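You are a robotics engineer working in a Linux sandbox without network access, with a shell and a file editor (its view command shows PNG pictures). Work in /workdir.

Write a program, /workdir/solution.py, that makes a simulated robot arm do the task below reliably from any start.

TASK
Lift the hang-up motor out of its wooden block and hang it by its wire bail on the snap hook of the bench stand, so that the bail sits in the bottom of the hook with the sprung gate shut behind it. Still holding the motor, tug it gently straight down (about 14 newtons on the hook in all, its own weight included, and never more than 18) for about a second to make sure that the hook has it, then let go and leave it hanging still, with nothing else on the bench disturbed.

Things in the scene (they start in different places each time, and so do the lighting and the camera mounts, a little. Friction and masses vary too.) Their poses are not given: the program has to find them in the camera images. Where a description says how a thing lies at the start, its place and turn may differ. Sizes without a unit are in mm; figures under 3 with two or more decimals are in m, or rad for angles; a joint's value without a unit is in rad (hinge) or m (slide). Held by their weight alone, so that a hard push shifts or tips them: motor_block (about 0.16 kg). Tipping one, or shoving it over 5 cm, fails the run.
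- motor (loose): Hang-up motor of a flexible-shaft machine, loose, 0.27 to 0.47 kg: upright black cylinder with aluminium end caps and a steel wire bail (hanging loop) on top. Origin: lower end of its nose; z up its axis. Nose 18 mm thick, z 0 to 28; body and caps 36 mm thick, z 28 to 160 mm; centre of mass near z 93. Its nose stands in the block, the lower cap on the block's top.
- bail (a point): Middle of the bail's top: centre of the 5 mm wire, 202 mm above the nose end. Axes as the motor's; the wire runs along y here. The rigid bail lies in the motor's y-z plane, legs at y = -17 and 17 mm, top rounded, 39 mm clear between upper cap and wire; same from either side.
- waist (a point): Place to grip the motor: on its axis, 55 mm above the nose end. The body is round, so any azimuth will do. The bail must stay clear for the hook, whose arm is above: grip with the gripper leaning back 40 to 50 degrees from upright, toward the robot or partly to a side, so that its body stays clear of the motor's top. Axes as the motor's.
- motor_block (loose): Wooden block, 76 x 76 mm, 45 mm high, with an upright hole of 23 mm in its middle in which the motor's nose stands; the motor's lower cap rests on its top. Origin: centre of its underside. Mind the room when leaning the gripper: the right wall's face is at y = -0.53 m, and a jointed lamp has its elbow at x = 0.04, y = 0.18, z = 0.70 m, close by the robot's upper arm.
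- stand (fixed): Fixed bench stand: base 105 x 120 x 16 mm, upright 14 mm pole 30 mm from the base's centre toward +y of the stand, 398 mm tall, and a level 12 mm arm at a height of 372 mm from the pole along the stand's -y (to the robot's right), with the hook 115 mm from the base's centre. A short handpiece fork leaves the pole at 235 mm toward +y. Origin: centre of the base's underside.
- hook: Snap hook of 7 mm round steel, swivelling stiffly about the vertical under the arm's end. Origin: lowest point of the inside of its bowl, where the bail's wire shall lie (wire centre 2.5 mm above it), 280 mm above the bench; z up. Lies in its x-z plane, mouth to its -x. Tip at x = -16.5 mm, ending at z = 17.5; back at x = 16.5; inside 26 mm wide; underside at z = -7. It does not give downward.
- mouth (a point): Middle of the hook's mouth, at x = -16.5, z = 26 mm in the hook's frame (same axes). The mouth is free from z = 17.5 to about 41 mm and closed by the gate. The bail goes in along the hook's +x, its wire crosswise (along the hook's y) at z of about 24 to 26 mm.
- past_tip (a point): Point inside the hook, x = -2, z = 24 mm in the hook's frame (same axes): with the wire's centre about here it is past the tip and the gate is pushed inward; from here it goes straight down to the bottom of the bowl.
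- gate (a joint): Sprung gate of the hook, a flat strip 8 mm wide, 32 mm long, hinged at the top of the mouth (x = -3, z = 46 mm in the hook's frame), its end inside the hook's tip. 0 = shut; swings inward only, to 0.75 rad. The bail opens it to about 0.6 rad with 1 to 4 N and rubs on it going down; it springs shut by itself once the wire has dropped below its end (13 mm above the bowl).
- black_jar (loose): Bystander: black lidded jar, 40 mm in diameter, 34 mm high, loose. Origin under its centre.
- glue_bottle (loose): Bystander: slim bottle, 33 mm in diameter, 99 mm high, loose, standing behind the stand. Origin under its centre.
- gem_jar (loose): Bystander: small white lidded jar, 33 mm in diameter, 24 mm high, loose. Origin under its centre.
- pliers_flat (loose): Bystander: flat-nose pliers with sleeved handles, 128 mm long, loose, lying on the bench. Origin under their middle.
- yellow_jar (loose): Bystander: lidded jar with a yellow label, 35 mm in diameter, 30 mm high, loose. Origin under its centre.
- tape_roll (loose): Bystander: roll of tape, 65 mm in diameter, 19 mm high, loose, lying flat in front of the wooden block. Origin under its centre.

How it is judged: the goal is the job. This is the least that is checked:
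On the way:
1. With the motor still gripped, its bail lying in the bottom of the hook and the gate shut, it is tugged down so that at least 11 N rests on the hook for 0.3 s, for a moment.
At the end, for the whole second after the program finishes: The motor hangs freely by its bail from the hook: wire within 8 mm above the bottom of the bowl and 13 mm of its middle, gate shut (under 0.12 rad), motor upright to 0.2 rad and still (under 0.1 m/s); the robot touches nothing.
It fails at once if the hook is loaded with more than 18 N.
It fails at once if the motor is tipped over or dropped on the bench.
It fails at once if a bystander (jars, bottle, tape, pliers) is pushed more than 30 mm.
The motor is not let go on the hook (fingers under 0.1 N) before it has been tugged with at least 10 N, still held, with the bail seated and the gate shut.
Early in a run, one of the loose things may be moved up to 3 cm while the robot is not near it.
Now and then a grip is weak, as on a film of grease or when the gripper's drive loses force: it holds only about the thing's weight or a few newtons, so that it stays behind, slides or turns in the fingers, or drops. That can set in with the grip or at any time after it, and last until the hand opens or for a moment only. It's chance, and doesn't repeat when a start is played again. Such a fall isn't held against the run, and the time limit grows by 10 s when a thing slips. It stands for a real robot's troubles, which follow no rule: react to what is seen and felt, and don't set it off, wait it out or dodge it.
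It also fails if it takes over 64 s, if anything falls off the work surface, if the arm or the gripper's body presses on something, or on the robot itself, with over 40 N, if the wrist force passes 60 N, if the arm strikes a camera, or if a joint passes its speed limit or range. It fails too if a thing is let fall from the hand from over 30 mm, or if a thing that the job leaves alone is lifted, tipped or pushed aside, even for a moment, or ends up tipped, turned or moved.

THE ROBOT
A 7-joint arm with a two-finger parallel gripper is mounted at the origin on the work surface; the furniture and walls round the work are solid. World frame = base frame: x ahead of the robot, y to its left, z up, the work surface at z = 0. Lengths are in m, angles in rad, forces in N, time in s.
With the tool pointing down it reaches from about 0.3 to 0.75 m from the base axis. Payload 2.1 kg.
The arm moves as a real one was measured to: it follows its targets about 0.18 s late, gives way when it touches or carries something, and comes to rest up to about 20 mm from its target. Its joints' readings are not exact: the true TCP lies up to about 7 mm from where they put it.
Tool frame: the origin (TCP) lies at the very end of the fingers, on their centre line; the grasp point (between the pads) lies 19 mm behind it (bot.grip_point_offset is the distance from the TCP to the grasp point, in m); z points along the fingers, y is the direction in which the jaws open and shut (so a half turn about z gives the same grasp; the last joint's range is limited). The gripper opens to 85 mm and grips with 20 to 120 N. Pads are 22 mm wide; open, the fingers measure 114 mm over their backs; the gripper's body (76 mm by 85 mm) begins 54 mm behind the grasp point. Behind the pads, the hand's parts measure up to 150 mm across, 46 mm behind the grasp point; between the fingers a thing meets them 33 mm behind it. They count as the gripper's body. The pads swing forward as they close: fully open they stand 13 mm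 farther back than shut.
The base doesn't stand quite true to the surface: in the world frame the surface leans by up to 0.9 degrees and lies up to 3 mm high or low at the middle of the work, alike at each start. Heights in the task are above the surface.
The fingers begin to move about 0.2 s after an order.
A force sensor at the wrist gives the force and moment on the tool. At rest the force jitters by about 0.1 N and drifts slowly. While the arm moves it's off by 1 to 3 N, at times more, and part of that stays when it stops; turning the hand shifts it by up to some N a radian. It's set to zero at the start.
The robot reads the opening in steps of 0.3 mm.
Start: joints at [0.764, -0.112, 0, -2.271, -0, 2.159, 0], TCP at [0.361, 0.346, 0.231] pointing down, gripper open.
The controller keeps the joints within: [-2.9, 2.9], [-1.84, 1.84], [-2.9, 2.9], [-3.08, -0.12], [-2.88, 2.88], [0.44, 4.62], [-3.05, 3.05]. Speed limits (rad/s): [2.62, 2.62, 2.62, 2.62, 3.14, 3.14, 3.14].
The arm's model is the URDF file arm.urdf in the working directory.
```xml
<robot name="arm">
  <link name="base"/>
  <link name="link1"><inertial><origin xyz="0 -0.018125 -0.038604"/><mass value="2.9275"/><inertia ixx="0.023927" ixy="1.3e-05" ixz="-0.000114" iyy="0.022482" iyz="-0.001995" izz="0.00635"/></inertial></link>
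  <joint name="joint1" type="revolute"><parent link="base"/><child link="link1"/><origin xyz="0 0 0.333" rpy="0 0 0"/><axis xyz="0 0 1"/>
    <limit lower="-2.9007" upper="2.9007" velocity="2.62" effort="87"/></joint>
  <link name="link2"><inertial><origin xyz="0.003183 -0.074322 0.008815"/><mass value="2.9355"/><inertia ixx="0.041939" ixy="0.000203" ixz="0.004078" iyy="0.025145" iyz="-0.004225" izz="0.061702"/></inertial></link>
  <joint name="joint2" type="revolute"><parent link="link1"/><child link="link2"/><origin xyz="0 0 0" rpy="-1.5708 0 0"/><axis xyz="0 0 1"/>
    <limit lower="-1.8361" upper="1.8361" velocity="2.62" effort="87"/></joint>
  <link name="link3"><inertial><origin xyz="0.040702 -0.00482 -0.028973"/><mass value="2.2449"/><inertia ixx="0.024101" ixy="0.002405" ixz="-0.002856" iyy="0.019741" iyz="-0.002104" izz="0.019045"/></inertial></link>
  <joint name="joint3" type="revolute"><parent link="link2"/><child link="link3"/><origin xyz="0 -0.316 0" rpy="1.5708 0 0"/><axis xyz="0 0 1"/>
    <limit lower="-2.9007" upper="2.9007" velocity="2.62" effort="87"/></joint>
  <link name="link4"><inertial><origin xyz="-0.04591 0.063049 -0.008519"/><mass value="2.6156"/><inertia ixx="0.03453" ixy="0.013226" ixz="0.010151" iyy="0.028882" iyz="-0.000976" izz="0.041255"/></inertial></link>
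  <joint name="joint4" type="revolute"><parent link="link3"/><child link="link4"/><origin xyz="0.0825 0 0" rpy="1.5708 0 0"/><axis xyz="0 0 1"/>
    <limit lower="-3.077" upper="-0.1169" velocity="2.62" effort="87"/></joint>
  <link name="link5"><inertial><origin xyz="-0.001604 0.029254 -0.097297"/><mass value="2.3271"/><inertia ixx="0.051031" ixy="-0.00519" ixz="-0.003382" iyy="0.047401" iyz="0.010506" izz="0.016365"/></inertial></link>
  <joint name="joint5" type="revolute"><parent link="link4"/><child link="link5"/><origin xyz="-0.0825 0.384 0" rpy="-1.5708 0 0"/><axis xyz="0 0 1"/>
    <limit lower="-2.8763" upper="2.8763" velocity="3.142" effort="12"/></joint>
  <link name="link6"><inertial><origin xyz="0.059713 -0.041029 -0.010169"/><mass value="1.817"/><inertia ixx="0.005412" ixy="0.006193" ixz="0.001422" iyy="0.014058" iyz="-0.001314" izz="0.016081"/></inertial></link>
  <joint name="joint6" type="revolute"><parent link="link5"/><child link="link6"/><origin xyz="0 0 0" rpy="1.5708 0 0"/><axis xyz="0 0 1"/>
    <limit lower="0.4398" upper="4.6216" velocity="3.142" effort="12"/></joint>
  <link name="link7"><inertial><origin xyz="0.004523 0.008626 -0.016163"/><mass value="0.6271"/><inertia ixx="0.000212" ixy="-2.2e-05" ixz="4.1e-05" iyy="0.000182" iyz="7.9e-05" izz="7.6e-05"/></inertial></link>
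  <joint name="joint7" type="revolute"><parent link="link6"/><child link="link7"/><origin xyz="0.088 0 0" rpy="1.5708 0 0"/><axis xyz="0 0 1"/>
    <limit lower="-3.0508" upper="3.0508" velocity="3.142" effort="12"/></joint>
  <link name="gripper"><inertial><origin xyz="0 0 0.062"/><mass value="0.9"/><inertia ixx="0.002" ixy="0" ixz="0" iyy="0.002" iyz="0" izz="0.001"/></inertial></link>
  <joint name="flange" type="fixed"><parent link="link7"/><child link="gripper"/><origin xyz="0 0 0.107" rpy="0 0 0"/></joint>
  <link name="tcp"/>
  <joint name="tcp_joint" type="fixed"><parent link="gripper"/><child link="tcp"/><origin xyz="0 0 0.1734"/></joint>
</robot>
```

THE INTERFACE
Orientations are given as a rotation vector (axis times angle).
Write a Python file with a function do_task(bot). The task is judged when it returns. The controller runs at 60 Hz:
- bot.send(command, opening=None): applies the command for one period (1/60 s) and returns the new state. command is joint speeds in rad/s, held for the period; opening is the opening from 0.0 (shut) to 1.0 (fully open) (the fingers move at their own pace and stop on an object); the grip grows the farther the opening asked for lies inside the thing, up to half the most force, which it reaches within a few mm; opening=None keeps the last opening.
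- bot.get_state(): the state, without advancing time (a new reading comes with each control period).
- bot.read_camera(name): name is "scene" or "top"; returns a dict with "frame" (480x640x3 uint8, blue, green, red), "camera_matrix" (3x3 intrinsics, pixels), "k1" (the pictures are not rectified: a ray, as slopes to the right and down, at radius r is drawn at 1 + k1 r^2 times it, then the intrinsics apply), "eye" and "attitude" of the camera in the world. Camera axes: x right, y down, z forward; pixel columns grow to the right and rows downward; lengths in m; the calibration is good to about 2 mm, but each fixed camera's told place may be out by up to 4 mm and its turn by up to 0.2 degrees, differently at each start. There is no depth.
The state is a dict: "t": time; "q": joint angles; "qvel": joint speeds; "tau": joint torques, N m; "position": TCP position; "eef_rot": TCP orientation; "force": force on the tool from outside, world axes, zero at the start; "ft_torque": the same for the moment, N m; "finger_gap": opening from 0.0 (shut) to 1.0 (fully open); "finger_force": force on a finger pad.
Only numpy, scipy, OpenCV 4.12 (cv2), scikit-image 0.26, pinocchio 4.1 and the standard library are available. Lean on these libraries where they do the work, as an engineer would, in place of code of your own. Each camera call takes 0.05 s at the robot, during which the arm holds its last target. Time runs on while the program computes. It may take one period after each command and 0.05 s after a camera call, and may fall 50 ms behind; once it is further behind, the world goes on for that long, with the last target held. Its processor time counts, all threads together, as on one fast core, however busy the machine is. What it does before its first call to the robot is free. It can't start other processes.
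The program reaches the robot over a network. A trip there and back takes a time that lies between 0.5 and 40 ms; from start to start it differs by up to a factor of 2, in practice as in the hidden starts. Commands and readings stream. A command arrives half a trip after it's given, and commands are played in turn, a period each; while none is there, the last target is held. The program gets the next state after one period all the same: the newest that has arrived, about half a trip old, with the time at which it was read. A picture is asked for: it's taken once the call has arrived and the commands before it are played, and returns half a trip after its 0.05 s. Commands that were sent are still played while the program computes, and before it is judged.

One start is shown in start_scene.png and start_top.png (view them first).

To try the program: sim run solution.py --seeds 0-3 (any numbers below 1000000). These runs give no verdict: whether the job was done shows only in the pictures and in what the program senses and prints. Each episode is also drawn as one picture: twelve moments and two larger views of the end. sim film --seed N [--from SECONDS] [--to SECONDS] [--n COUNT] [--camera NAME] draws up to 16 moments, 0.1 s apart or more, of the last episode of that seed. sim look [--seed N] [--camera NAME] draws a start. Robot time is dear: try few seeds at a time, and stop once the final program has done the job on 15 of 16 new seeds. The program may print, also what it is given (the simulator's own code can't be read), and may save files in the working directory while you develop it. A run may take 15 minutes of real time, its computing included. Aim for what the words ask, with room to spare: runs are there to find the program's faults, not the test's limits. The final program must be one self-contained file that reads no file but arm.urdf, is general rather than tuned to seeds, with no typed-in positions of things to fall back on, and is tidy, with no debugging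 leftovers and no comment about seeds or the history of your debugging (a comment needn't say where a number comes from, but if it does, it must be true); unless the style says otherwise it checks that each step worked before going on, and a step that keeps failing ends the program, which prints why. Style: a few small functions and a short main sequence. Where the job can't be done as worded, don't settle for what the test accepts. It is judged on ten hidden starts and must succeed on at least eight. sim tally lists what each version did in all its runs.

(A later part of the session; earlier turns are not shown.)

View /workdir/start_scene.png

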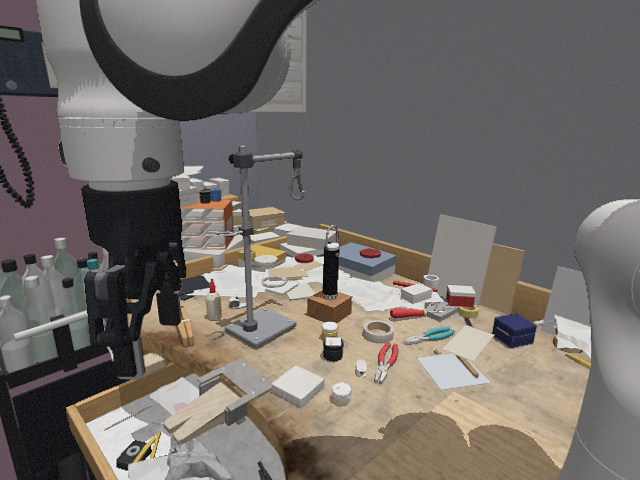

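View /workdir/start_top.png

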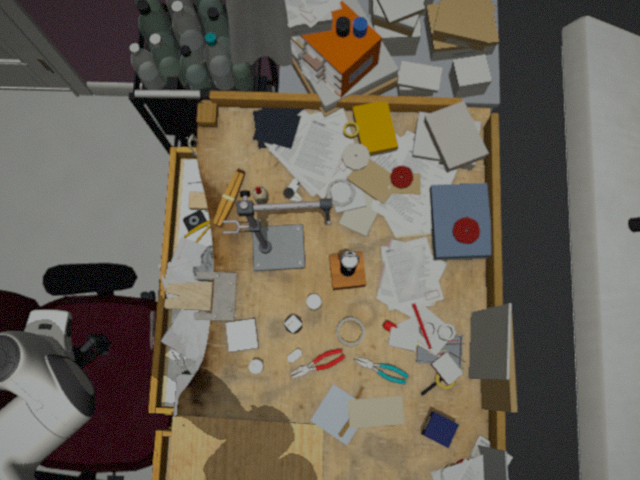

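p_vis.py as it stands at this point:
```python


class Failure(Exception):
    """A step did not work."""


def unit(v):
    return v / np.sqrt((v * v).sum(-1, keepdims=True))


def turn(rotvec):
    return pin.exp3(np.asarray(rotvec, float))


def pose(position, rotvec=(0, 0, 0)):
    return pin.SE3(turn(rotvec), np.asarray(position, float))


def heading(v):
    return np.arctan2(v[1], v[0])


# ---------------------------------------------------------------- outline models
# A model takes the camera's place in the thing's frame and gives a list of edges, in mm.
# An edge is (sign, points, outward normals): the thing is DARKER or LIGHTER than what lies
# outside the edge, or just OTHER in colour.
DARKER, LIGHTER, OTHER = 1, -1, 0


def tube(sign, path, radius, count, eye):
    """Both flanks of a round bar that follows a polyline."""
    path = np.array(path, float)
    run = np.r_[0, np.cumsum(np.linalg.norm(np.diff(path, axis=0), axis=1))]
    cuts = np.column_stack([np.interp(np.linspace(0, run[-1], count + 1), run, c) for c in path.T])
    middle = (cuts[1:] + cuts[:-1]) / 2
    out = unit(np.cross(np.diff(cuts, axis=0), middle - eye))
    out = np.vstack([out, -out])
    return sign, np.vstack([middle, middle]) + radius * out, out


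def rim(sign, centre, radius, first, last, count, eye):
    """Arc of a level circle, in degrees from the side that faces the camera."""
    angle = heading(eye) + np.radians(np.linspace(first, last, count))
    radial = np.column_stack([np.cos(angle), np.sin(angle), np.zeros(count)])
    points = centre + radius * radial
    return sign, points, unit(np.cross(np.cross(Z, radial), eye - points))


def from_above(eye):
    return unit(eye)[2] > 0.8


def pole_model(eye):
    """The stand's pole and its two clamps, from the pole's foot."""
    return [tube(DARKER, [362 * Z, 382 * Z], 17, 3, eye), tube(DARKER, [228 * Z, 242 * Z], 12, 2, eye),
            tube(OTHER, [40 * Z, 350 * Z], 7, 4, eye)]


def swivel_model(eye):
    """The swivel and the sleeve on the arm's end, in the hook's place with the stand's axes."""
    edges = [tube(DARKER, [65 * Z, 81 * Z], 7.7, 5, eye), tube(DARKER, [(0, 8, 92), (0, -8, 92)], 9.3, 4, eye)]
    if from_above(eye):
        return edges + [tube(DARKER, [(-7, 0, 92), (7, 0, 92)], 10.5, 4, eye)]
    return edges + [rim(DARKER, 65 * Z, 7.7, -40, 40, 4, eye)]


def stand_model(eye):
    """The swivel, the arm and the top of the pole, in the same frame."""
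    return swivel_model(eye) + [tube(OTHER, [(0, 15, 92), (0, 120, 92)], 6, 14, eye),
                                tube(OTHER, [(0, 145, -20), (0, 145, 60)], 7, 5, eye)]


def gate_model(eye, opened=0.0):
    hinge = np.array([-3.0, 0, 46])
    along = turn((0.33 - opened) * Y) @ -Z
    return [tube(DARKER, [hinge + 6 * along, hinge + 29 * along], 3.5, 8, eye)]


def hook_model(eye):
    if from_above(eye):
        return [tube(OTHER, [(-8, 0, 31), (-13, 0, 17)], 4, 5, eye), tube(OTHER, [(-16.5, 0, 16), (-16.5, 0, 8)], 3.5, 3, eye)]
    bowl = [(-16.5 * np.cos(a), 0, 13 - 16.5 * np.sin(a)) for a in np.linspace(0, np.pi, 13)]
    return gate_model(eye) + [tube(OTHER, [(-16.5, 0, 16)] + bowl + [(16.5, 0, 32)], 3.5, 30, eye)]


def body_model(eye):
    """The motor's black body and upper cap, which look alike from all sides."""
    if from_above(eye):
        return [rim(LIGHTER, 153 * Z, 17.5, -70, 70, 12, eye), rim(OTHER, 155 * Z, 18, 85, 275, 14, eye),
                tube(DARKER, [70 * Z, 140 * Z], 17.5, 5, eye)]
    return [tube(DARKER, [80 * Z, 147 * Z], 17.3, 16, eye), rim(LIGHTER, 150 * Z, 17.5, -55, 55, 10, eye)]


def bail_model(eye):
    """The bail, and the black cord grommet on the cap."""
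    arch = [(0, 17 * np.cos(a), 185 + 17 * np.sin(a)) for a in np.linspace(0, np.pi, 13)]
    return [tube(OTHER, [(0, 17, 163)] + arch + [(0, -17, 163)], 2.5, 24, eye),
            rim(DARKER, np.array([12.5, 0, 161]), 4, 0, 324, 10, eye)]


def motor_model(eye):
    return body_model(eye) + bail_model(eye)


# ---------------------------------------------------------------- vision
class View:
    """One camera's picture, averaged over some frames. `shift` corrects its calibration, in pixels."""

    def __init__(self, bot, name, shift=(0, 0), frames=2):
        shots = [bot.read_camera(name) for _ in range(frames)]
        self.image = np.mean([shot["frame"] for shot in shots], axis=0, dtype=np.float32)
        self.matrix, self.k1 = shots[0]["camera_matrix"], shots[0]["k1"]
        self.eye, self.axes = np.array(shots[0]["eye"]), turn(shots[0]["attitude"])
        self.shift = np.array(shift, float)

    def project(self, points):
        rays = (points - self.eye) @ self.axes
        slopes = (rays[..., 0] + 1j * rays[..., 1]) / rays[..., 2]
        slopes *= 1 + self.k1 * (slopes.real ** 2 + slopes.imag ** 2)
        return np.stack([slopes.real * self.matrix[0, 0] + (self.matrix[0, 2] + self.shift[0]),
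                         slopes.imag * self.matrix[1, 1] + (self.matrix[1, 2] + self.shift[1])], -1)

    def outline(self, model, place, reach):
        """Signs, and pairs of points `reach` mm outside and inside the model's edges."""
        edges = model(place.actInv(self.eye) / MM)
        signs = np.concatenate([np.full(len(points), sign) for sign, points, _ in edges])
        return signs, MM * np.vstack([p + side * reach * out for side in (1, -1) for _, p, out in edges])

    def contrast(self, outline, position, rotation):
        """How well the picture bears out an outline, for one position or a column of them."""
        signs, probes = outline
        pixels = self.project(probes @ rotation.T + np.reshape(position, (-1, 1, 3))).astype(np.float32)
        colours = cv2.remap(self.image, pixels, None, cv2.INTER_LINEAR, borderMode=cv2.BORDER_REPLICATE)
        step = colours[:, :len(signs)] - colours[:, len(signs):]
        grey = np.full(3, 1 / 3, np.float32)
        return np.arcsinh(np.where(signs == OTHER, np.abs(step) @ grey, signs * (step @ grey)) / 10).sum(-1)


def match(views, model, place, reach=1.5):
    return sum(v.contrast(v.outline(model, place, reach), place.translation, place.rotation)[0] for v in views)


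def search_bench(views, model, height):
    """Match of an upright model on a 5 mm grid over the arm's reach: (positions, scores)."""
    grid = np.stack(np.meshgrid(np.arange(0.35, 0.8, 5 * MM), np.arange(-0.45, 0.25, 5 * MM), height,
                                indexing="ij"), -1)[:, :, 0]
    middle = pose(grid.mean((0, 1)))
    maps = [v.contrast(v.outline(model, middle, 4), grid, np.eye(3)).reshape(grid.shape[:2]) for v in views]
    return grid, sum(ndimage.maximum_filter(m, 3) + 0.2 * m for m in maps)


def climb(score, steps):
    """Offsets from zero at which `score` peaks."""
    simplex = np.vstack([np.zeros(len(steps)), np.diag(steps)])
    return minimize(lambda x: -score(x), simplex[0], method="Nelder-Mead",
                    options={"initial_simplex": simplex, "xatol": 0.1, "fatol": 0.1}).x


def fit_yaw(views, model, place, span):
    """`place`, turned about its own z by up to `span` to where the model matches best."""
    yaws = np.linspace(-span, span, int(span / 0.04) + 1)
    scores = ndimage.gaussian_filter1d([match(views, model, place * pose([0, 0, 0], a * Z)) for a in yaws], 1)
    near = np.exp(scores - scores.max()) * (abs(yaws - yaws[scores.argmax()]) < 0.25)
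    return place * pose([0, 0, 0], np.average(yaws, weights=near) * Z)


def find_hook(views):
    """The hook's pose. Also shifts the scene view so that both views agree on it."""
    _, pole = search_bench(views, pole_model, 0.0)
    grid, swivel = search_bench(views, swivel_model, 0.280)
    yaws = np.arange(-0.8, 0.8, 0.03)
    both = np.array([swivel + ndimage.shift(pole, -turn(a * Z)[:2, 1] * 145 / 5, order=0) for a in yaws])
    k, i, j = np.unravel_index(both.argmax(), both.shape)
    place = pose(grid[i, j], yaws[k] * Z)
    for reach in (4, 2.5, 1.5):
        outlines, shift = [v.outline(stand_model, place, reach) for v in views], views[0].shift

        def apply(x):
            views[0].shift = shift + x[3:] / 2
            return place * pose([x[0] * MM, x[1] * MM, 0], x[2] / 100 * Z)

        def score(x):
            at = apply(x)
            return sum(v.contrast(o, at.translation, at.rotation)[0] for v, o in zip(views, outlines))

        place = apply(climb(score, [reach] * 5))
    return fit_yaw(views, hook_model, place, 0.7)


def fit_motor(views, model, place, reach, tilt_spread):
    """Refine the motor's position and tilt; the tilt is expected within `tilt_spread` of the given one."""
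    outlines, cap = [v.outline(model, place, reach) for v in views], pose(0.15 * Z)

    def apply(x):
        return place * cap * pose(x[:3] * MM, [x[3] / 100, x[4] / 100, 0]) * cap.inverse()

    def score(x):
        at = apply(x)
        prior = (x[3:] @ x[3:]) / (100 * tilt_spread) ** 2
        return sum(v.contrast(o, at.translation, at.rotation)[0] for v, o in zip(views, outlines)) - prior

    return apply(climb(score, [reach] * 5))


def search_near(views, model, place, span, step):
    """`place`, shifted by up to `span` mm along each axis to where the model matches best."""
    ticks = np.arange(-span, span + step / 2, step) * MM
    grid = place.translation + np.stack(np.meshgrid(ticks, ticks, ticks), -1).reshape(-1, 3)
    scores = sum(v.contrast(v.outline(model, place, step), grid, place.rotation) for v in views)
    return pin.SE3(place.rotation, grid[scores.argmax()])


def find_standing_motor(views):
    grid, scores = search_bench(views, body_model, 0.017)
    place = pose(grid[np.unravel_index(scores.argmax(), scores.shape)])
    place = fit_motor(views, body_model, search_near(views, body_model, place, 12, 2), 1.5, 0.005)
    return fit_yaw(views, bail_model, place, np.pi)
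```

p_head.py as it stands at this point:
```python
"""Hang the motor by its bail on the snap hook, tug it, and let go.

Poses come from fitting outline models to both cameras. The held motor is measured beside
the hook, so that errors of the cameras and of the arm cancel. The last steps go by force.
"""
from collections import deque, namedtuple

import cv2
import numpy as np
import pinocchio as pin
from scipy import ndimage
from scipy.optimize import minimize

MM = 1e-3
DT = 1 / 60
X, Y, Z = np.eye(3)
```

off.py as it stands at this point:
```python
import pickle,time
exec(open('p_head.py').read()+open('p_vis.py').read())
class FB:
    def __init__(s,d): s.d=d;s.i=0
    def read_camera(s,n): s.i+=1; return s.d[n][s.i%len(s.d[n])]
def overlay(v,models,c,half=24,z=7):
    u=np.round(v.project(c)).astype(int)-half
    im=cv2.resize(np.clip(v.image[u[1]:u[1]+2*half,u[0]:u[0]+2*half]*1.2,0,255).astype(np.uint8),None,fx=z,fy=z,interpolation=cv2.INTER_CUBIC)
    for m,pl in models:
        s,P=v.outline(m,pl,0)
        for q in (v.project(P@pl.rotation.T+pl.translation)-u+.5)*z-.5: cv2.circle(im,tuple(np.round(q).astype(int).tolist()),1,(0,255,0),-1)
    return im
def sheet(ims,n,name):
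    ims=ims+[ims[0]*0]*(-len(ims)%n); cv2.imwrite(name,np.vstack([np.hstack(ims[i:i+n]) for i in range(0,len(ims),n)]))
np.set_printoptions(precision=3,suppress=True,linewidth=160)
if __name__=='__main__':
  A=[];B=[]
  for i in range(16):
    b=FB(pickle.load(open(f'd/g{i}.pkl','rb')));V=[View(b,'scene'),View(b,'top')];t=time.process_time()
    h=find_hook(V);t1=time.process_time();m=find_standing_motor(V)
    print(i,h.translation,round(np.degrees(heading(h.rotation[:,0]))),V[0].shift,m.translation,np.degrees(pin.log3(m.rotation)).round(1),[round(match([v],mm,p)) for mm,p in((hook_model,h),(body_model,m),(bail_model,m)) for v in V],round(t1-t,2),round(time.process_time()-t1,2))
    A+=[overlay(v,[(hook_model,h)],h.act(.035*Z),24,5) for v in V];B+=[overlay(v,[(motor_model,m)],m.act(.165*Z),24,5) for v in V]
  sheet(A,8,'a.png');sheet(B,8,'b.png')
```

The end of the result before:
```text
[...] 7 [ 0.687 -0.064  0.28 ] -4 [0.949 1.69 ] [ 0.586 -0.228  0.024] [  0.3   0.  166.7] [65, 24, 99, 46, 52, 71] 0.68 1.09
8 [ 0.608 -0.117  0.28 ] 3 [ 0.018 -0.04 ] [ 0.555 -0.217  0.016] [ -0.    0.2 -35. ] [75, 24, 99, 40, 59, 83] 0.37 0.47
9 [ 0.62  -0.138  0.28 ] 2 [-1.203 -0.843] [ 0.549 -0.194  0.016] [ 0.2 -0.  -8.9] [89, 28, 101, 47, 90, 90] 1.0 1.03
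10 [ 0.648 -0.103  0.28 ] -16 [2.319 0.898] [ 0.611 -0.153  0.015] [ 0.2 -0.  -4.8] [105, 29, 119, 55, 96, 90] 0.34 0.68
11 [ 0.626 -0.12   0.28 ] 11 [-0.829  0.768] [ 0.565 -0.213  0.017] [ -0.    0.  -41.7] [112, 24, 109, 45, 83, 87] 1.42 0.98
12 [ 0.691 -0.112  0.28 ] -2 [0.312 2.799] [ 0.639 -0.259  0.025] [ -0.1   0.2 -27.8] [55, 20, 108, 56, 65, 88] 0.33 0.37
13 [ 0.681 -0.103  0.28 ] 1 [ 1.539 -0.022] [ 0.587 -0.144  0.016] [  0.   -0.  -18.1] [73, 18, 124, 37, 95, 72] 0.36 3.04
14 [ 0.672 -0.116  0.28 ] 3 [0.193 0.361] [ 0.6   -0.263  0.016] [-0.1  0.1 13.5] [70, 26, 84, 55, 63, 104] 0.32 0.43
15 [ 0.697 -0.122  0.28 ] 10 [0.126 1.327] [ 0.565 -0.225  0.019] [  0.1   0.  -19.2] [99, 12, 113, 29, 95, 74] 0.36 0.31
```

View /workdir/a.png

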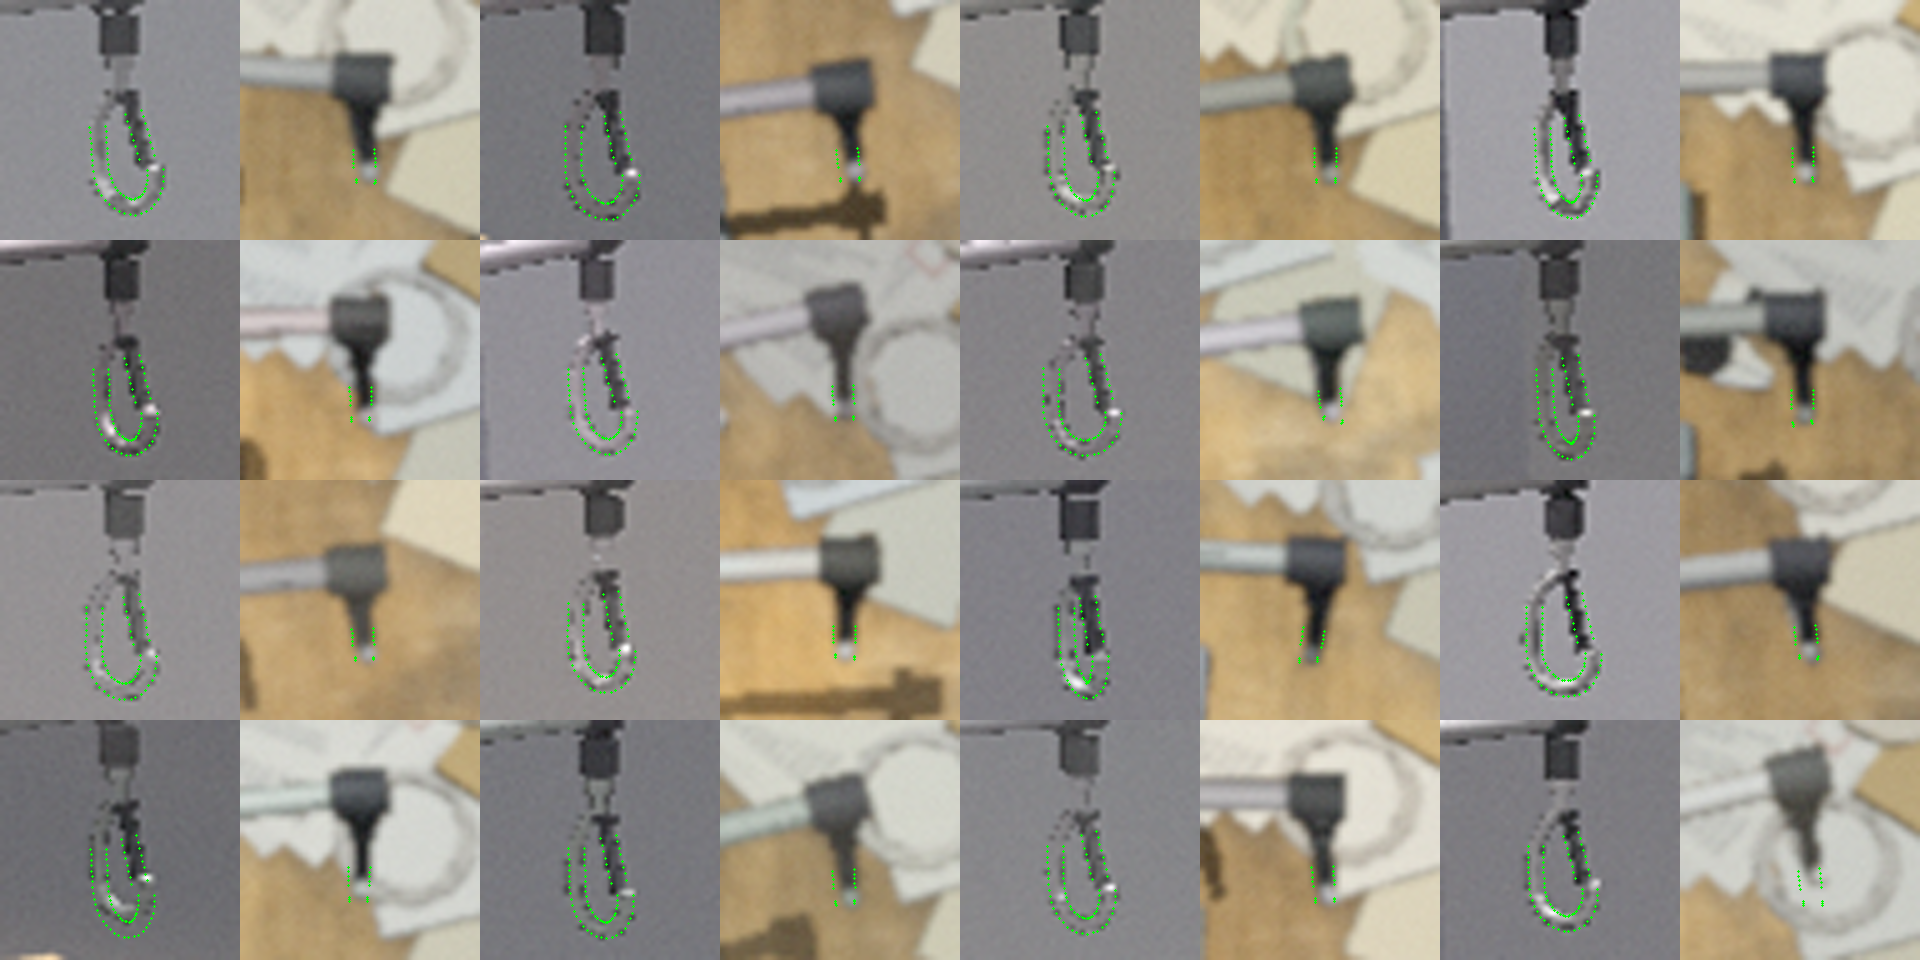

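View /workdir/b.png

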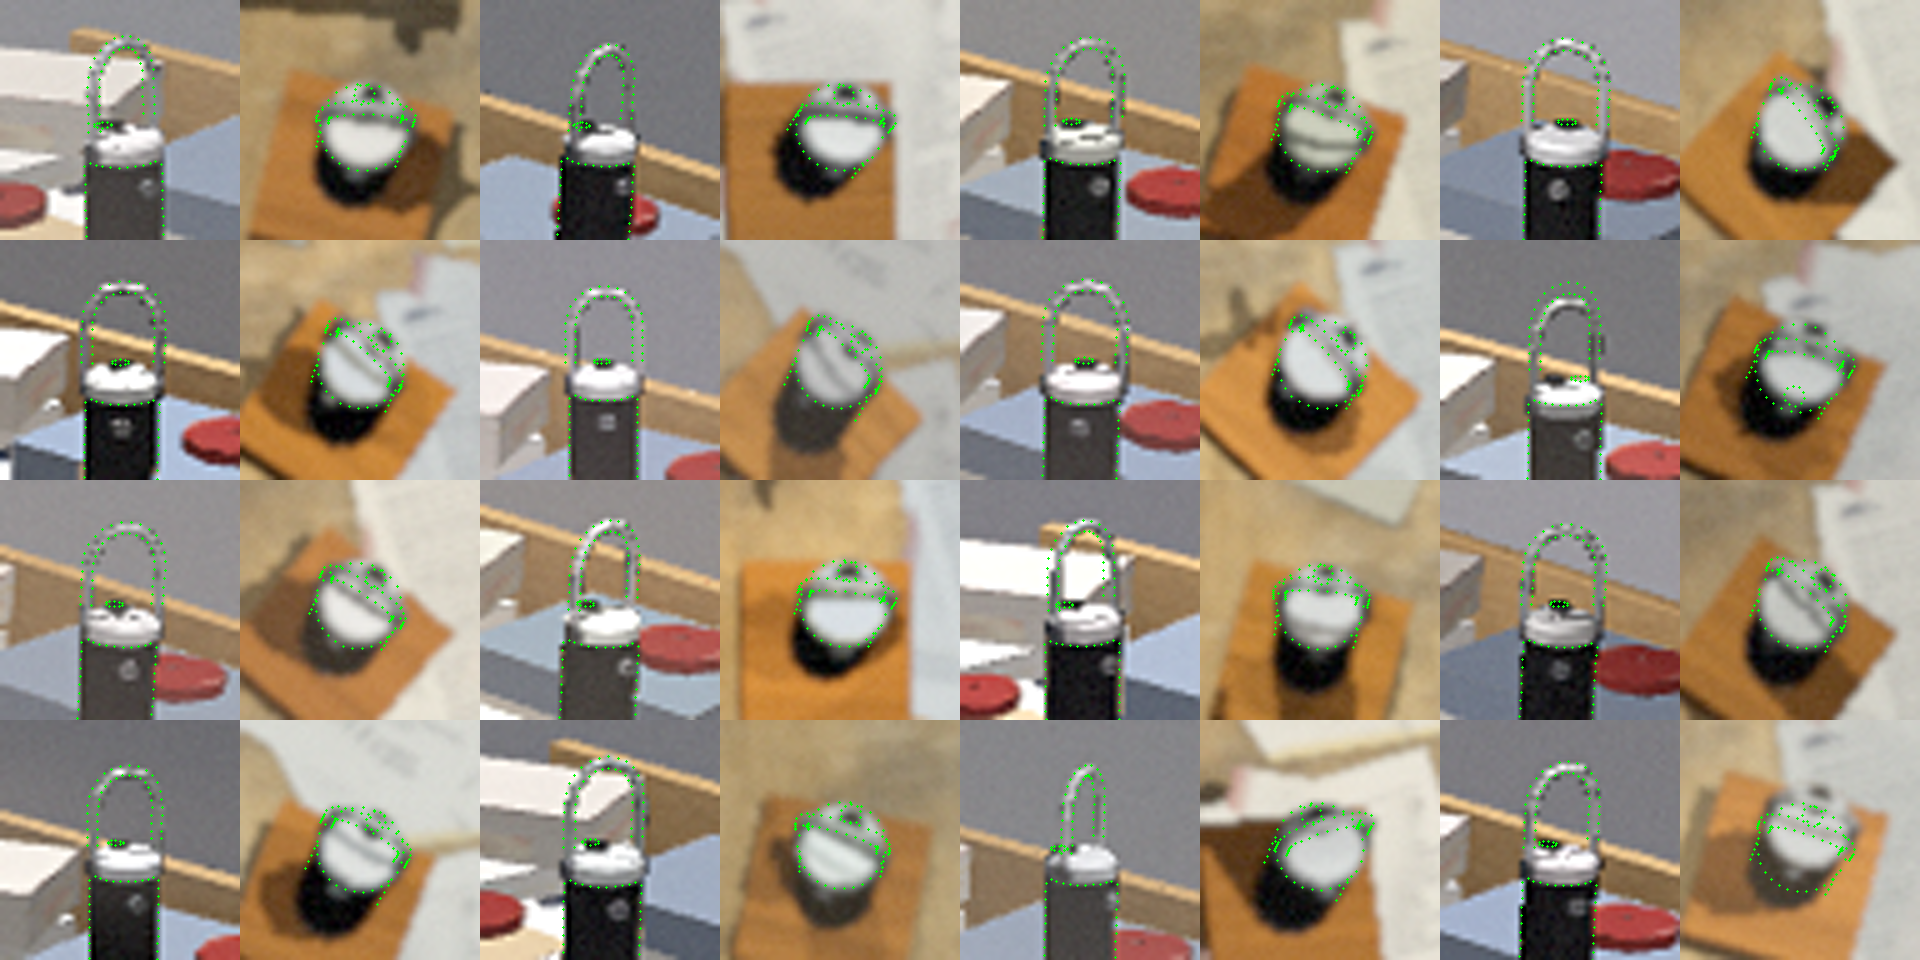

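```bash
cd /workdir; python - <<'E'
s=open('p_vis.py').read()
a=s.index('def find_hook');b=s.index('def fit_motor')
s=s[:a]+'''def find_hook(views):
    """The hook's pose. Also sets the views' shifts, so that both agree on where it is."""
    _, pole = search_bench(views, pole_model, 0.0)
    grid, swivel = search_bench(views, swivel_model, HOOK_HEIGHT)
    yaws = np.arange(-0.8, 0.8, 0.03)
    both = np.array([swivel + ndimage.shift(pole, -turn(a * Z)[:2, 1] * 145 / 5, order=0) for a in yaws])
    k, i, j = np.unravel_index(both.argmax(), both.shape)
    tries = [pose(grid[i, j], (yaws[k] + a) * Z) for a in np.linspace(-0.09, 0.09, 7)]
    stand = max((slide(views[1], stand_model, t, 14, 2) for t in tries), key=lambda t: match(views[1:], stand_model, t))
    stand = fit_yaw(views[1:], stand_model, stand, 0.04, 0.01)
    register(views, [slide(v, stand_model, stand, 14, 1) for v in views], stand)
    hook = fit_yaw(views, hook_model, stand, 0.7)
    for _ in range(2):
        def whole(eye):
            return stand_model(eye) + turned(hook_model, heading(stand.actInv(hook).rotation[:, 0]), eye)

        register(views, [slide(v, whole, stand, 2, 0.25) for v in views], stand)
        hook = fit_yaw(views, hook_model, stand, 0.7)
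    return hook


'''+s[b:]
s=s.replace('''def fit_yaw(views, model, place, span):''','''def best_shift(views, model, place, shifts, reach):
    grid = place.translation + shifts
    scores = sum(v.survey(model, place, grid, reach) for v in views)
    return pin.SE3(place.rotation, grid[scores.argmax()])


def slide(view, model, place, span, step):
    """`place`, shifted across one camera's picture by up to `span` mm to where the model matches best."""
    ticks = np.arange(-span, span + step / 2, step) * MM
    shifts = np.stack(np.meshgrid(ticks, ticks), -1).reshape(-1, 2) @ view.axes[:, :2].T
    return best_shift([view], model, place, shifts, max(step, 1.5))


def search_near(views, model, place, span, step):
    """`place`, shifted by up to `span` mm along each axis to where the model matches best."""
    ticks = np.arange(-span, span + step / 2, step) * MM
    return best_shift(views, model, place, np.stack(np.meshgrid(ticks, ticks, ticks), -1).reshape(-1, 3), step)


def register(views, seen, place):
    """Move `place` to the point at the hook's height that best fits where each view has `seen` it,
    and shift the views by what is left."""
    pixels = [v.project(s.translation) for v, s in zip(views, seen)]

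    def left(xy):
        return [p - v.project(np.r_[xy, HOOK_HEIGHT]) + v.shift for v, p in zip(views, pixels)]

    xy = least_squares(lambda xy: np.ravel(left(xy)), place.translation[:2]).x
    for view, shift in zip(views, left(xy)):
        view.shift = shift
    place.translation = np.r_[xy, HOOK_HEIGHT]


def fit_yaw(views, model, place, span, step=0.06):''')
s=s.replace("int(span / 0.04) + 1","int(2 * span / step) + 1")
a=s.index('def search_near',s.index('def fit_motor'));b=s.index('def find_standing')
s=s[:a]+s[b:]
s=s.replace('''

def match(''','''
    def survey(self, model, place, positions, reach):
        """Contrast of a model, turned as `place`, at each of many positions."""
        outline = self.outline(model, place, reach)
        batches = np.array_split(positions.reshape(-1, 3), positions.size * len(outline[0]) // 12000 + 1)
        return np.concatenate([self.contrast(outline, b, place.rotation) for b in batches]).reshape(positions.shape[:-1])


def match(''')
s=s.replace("[v.contrast(v.outline(model, middle, 4), grid, np.eye(3)).reshape(grid.shape[:2]) for v in views]","[v.survey(model, middle, grid, 4) for v in views]")
s=s.replace('''def from_above''','''def turned(model, yaw, eye):
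    """A model's edges, turned about z."""
    rotation = turn(yaw * Z)
    return [(sign, points @ rotation.T, out @ rotation.T) for sign, points, out in model(eye @ rotation)]


def from_above''')
s=s.replace("rim(LIGHTER, 150 * Z, 17.5, -55, 55, 10, eye)]","""rim(LIGHTER, 150 * Z, 17.5, -55, 55, 12, eye),
            rim(LIGHTER, 157 * Z, 17.5, -50, 50, 6, eye), rim(LIGHTER, 159.5 * Z, 15.5, 120, 240, 6, eye)]""")
s=s.replace('''    return fit_yaw(views, bail_model, place, np.pi)''','''    place = fit_yaw(views, bail_model, place, np.pi)
    return fit_yaw(views, bail_model, fit_motor(views, motor_model, place, 1.5, 0.005), 0.3)''')
open('p_vis.py','w').write(s)
h=open('p_head.py').read().replace("import minimize","import least_squares, minimize")+"HOOK_HEIGHT = 0.280\n"
open('p_head.py','w').write(h)
E
sed -i 's/V\[0\].shift,m/V[0].shift,V[1].shift,m/; s/precision=3/precision=4/' off.py
OMP_NUM_THREADS=1 python off.py
```

View /workdir/a.png

View /workdir/b.png

```text
0 [ 0.6651 -0.1171  0.28  ] 7 [2.0744 1.3982] [-1.1359 -1.3497] [ 0.5863 -0.1487  0.0162] [  0.3   0.2 -25.9] [97, 26, 137, 37, 76, 82] 0.67 0.39
1 [ 0.6184 -0.1047  0.28  ] 6 [-1.4271 -0.0795] [0.9498 0.8678] [ 0.5705 -0.269   0.0159] [-0.   0.1 -0.8] [78, 26, 122, 50, 66, 103] 0.35 0.44
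2 [ 0.6591 -0.1138  0.28  ] -2 [-0.0652  1.8835] [ 0.2848 -0.2222] [ 0.5756 -0.2031  0.0176] [  0.2   0.2 -24.5] [105, 22, 137, 47, 81, 105] 0.49 0.54
3 [ 0.6847 -0.103   0.28  ] -3 [0.6096 2.9078] [-0.0514 -0.755 ] [ 0.5535 -0.2056  0.0152] [  0.5   0.3 -54.7] [136, 24, 148, 43, 88, 97] 0.54 0.47
4 [ 0.6811 -0.1153  0.28  ] -1 [-1.5154  0.1827] [1.0086 0.83  ] [ 0.5883 -0.2076  0.0175] [  0.2   0.4 -46.2] [99, 29, 151, 52, 86, 101] 0.35 0.38
5 [ 0.7061 -0.1019  0.28  ] 6 [-1.2062 -0.5257] [0.6843 0.7687] [ 0.6413 -0.2669  0.0147] [  0.    0.3 -45.7] [93, 30, 137, 46, 76, 78] 0.38 0.48
6 [ 0.628 -0.17   0.28 ] 11 [-1.4515  0.1072] [0.8817 0.8224] [ 0.5699 -0.2073  0.018 ] [  0.2   0.5 -51.6] [94, 27, 132, 54, 78, 102] 0.44 0.51
7 [ 0.6866 -0.064   0.28  ] -3 [0.3168 1.7318] [ 0.0091 -0.3864] [ 0.5882 -0.2327  0.0147] [ -0.1   0.4 -15.1] [77, 25, 135, 34, 85, 73] 0.42 0.47
8 [ 0.609  -0.1164  0.28  ] 6 [0.04   0.1171] [-0.0139 -0.0423] [ 0.5557 -0.2176  0.0163] [  0.4   0.4 -35.1] [77, 26, 129, 40, 64, 85] 0.36 0.43
9 [ 0.6211 -0.1378  0.28  ] -2 [-1.2825 -0.8082] [0.7182 0.8601] [ 0.5477 -0.1922  0.0167] [ 0.2  0.1 -7.2] [97, 27, 124, 49, 92, 99] 0.44 0.49
10 [ 0.6456 -0.1042  0.28  ] -17 [1.2092 0.9542] [-0.6416 -0.8487] [ 0.6095 -0.1543  0.0152] [ 0.6 -0.2 -5.8] [107, 28, 149, 55, 108, 99] 0.43 0.45
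11 [ 0.6264 -0.1196  0.28  ] 10 [-1.0201  0.7683] [0.7277 0.4729] [ 0.5644 -0.2121  0.0171] [ -0.2   0.5 -43.9] [123, 25, 132, 52, 85, 93] 0.42 0.38
12 [ 0.6914 -0.1127  0.28  ] -6 [0.2551 0.2748] [-0.124  -0.1896] [ 0.6397 -0.26    0.0171] [  0.3   0.2 -30.4] [92, 19, 143, 54, 69, 95] 0.47 0.48
13 [ 0.6808 -0.1048  0.28  ] 0 [ 0.7302 -0.1112] [-0.4978 -0.3846] [ 0.5847 -0.1446  0.0146] [  0.3   0.1 -22. ] [76, 22, 147, 39, 117, 82] 0.43 0.45
14 [ 0.6717 -0.1159  0.28  ] 1 [0.1899 0.4316] [-0.0703 -0.1612] [ 0.5997 -0.2625  0.016 ] [ 0.2  0.3 13.3] [75, 24, 109, 54, 64, 104] 0.38 0.43
15 [ 0.7016 -0.122   0.28  ] 13 [1.4664 1.554 ] [-0.7763 -0.9647] [ 0.5723 -0.2287  0.0164] [  0.2   0.  -20.7] [100, 26, 145, 47, 93, 94] 0.38 0.41
```

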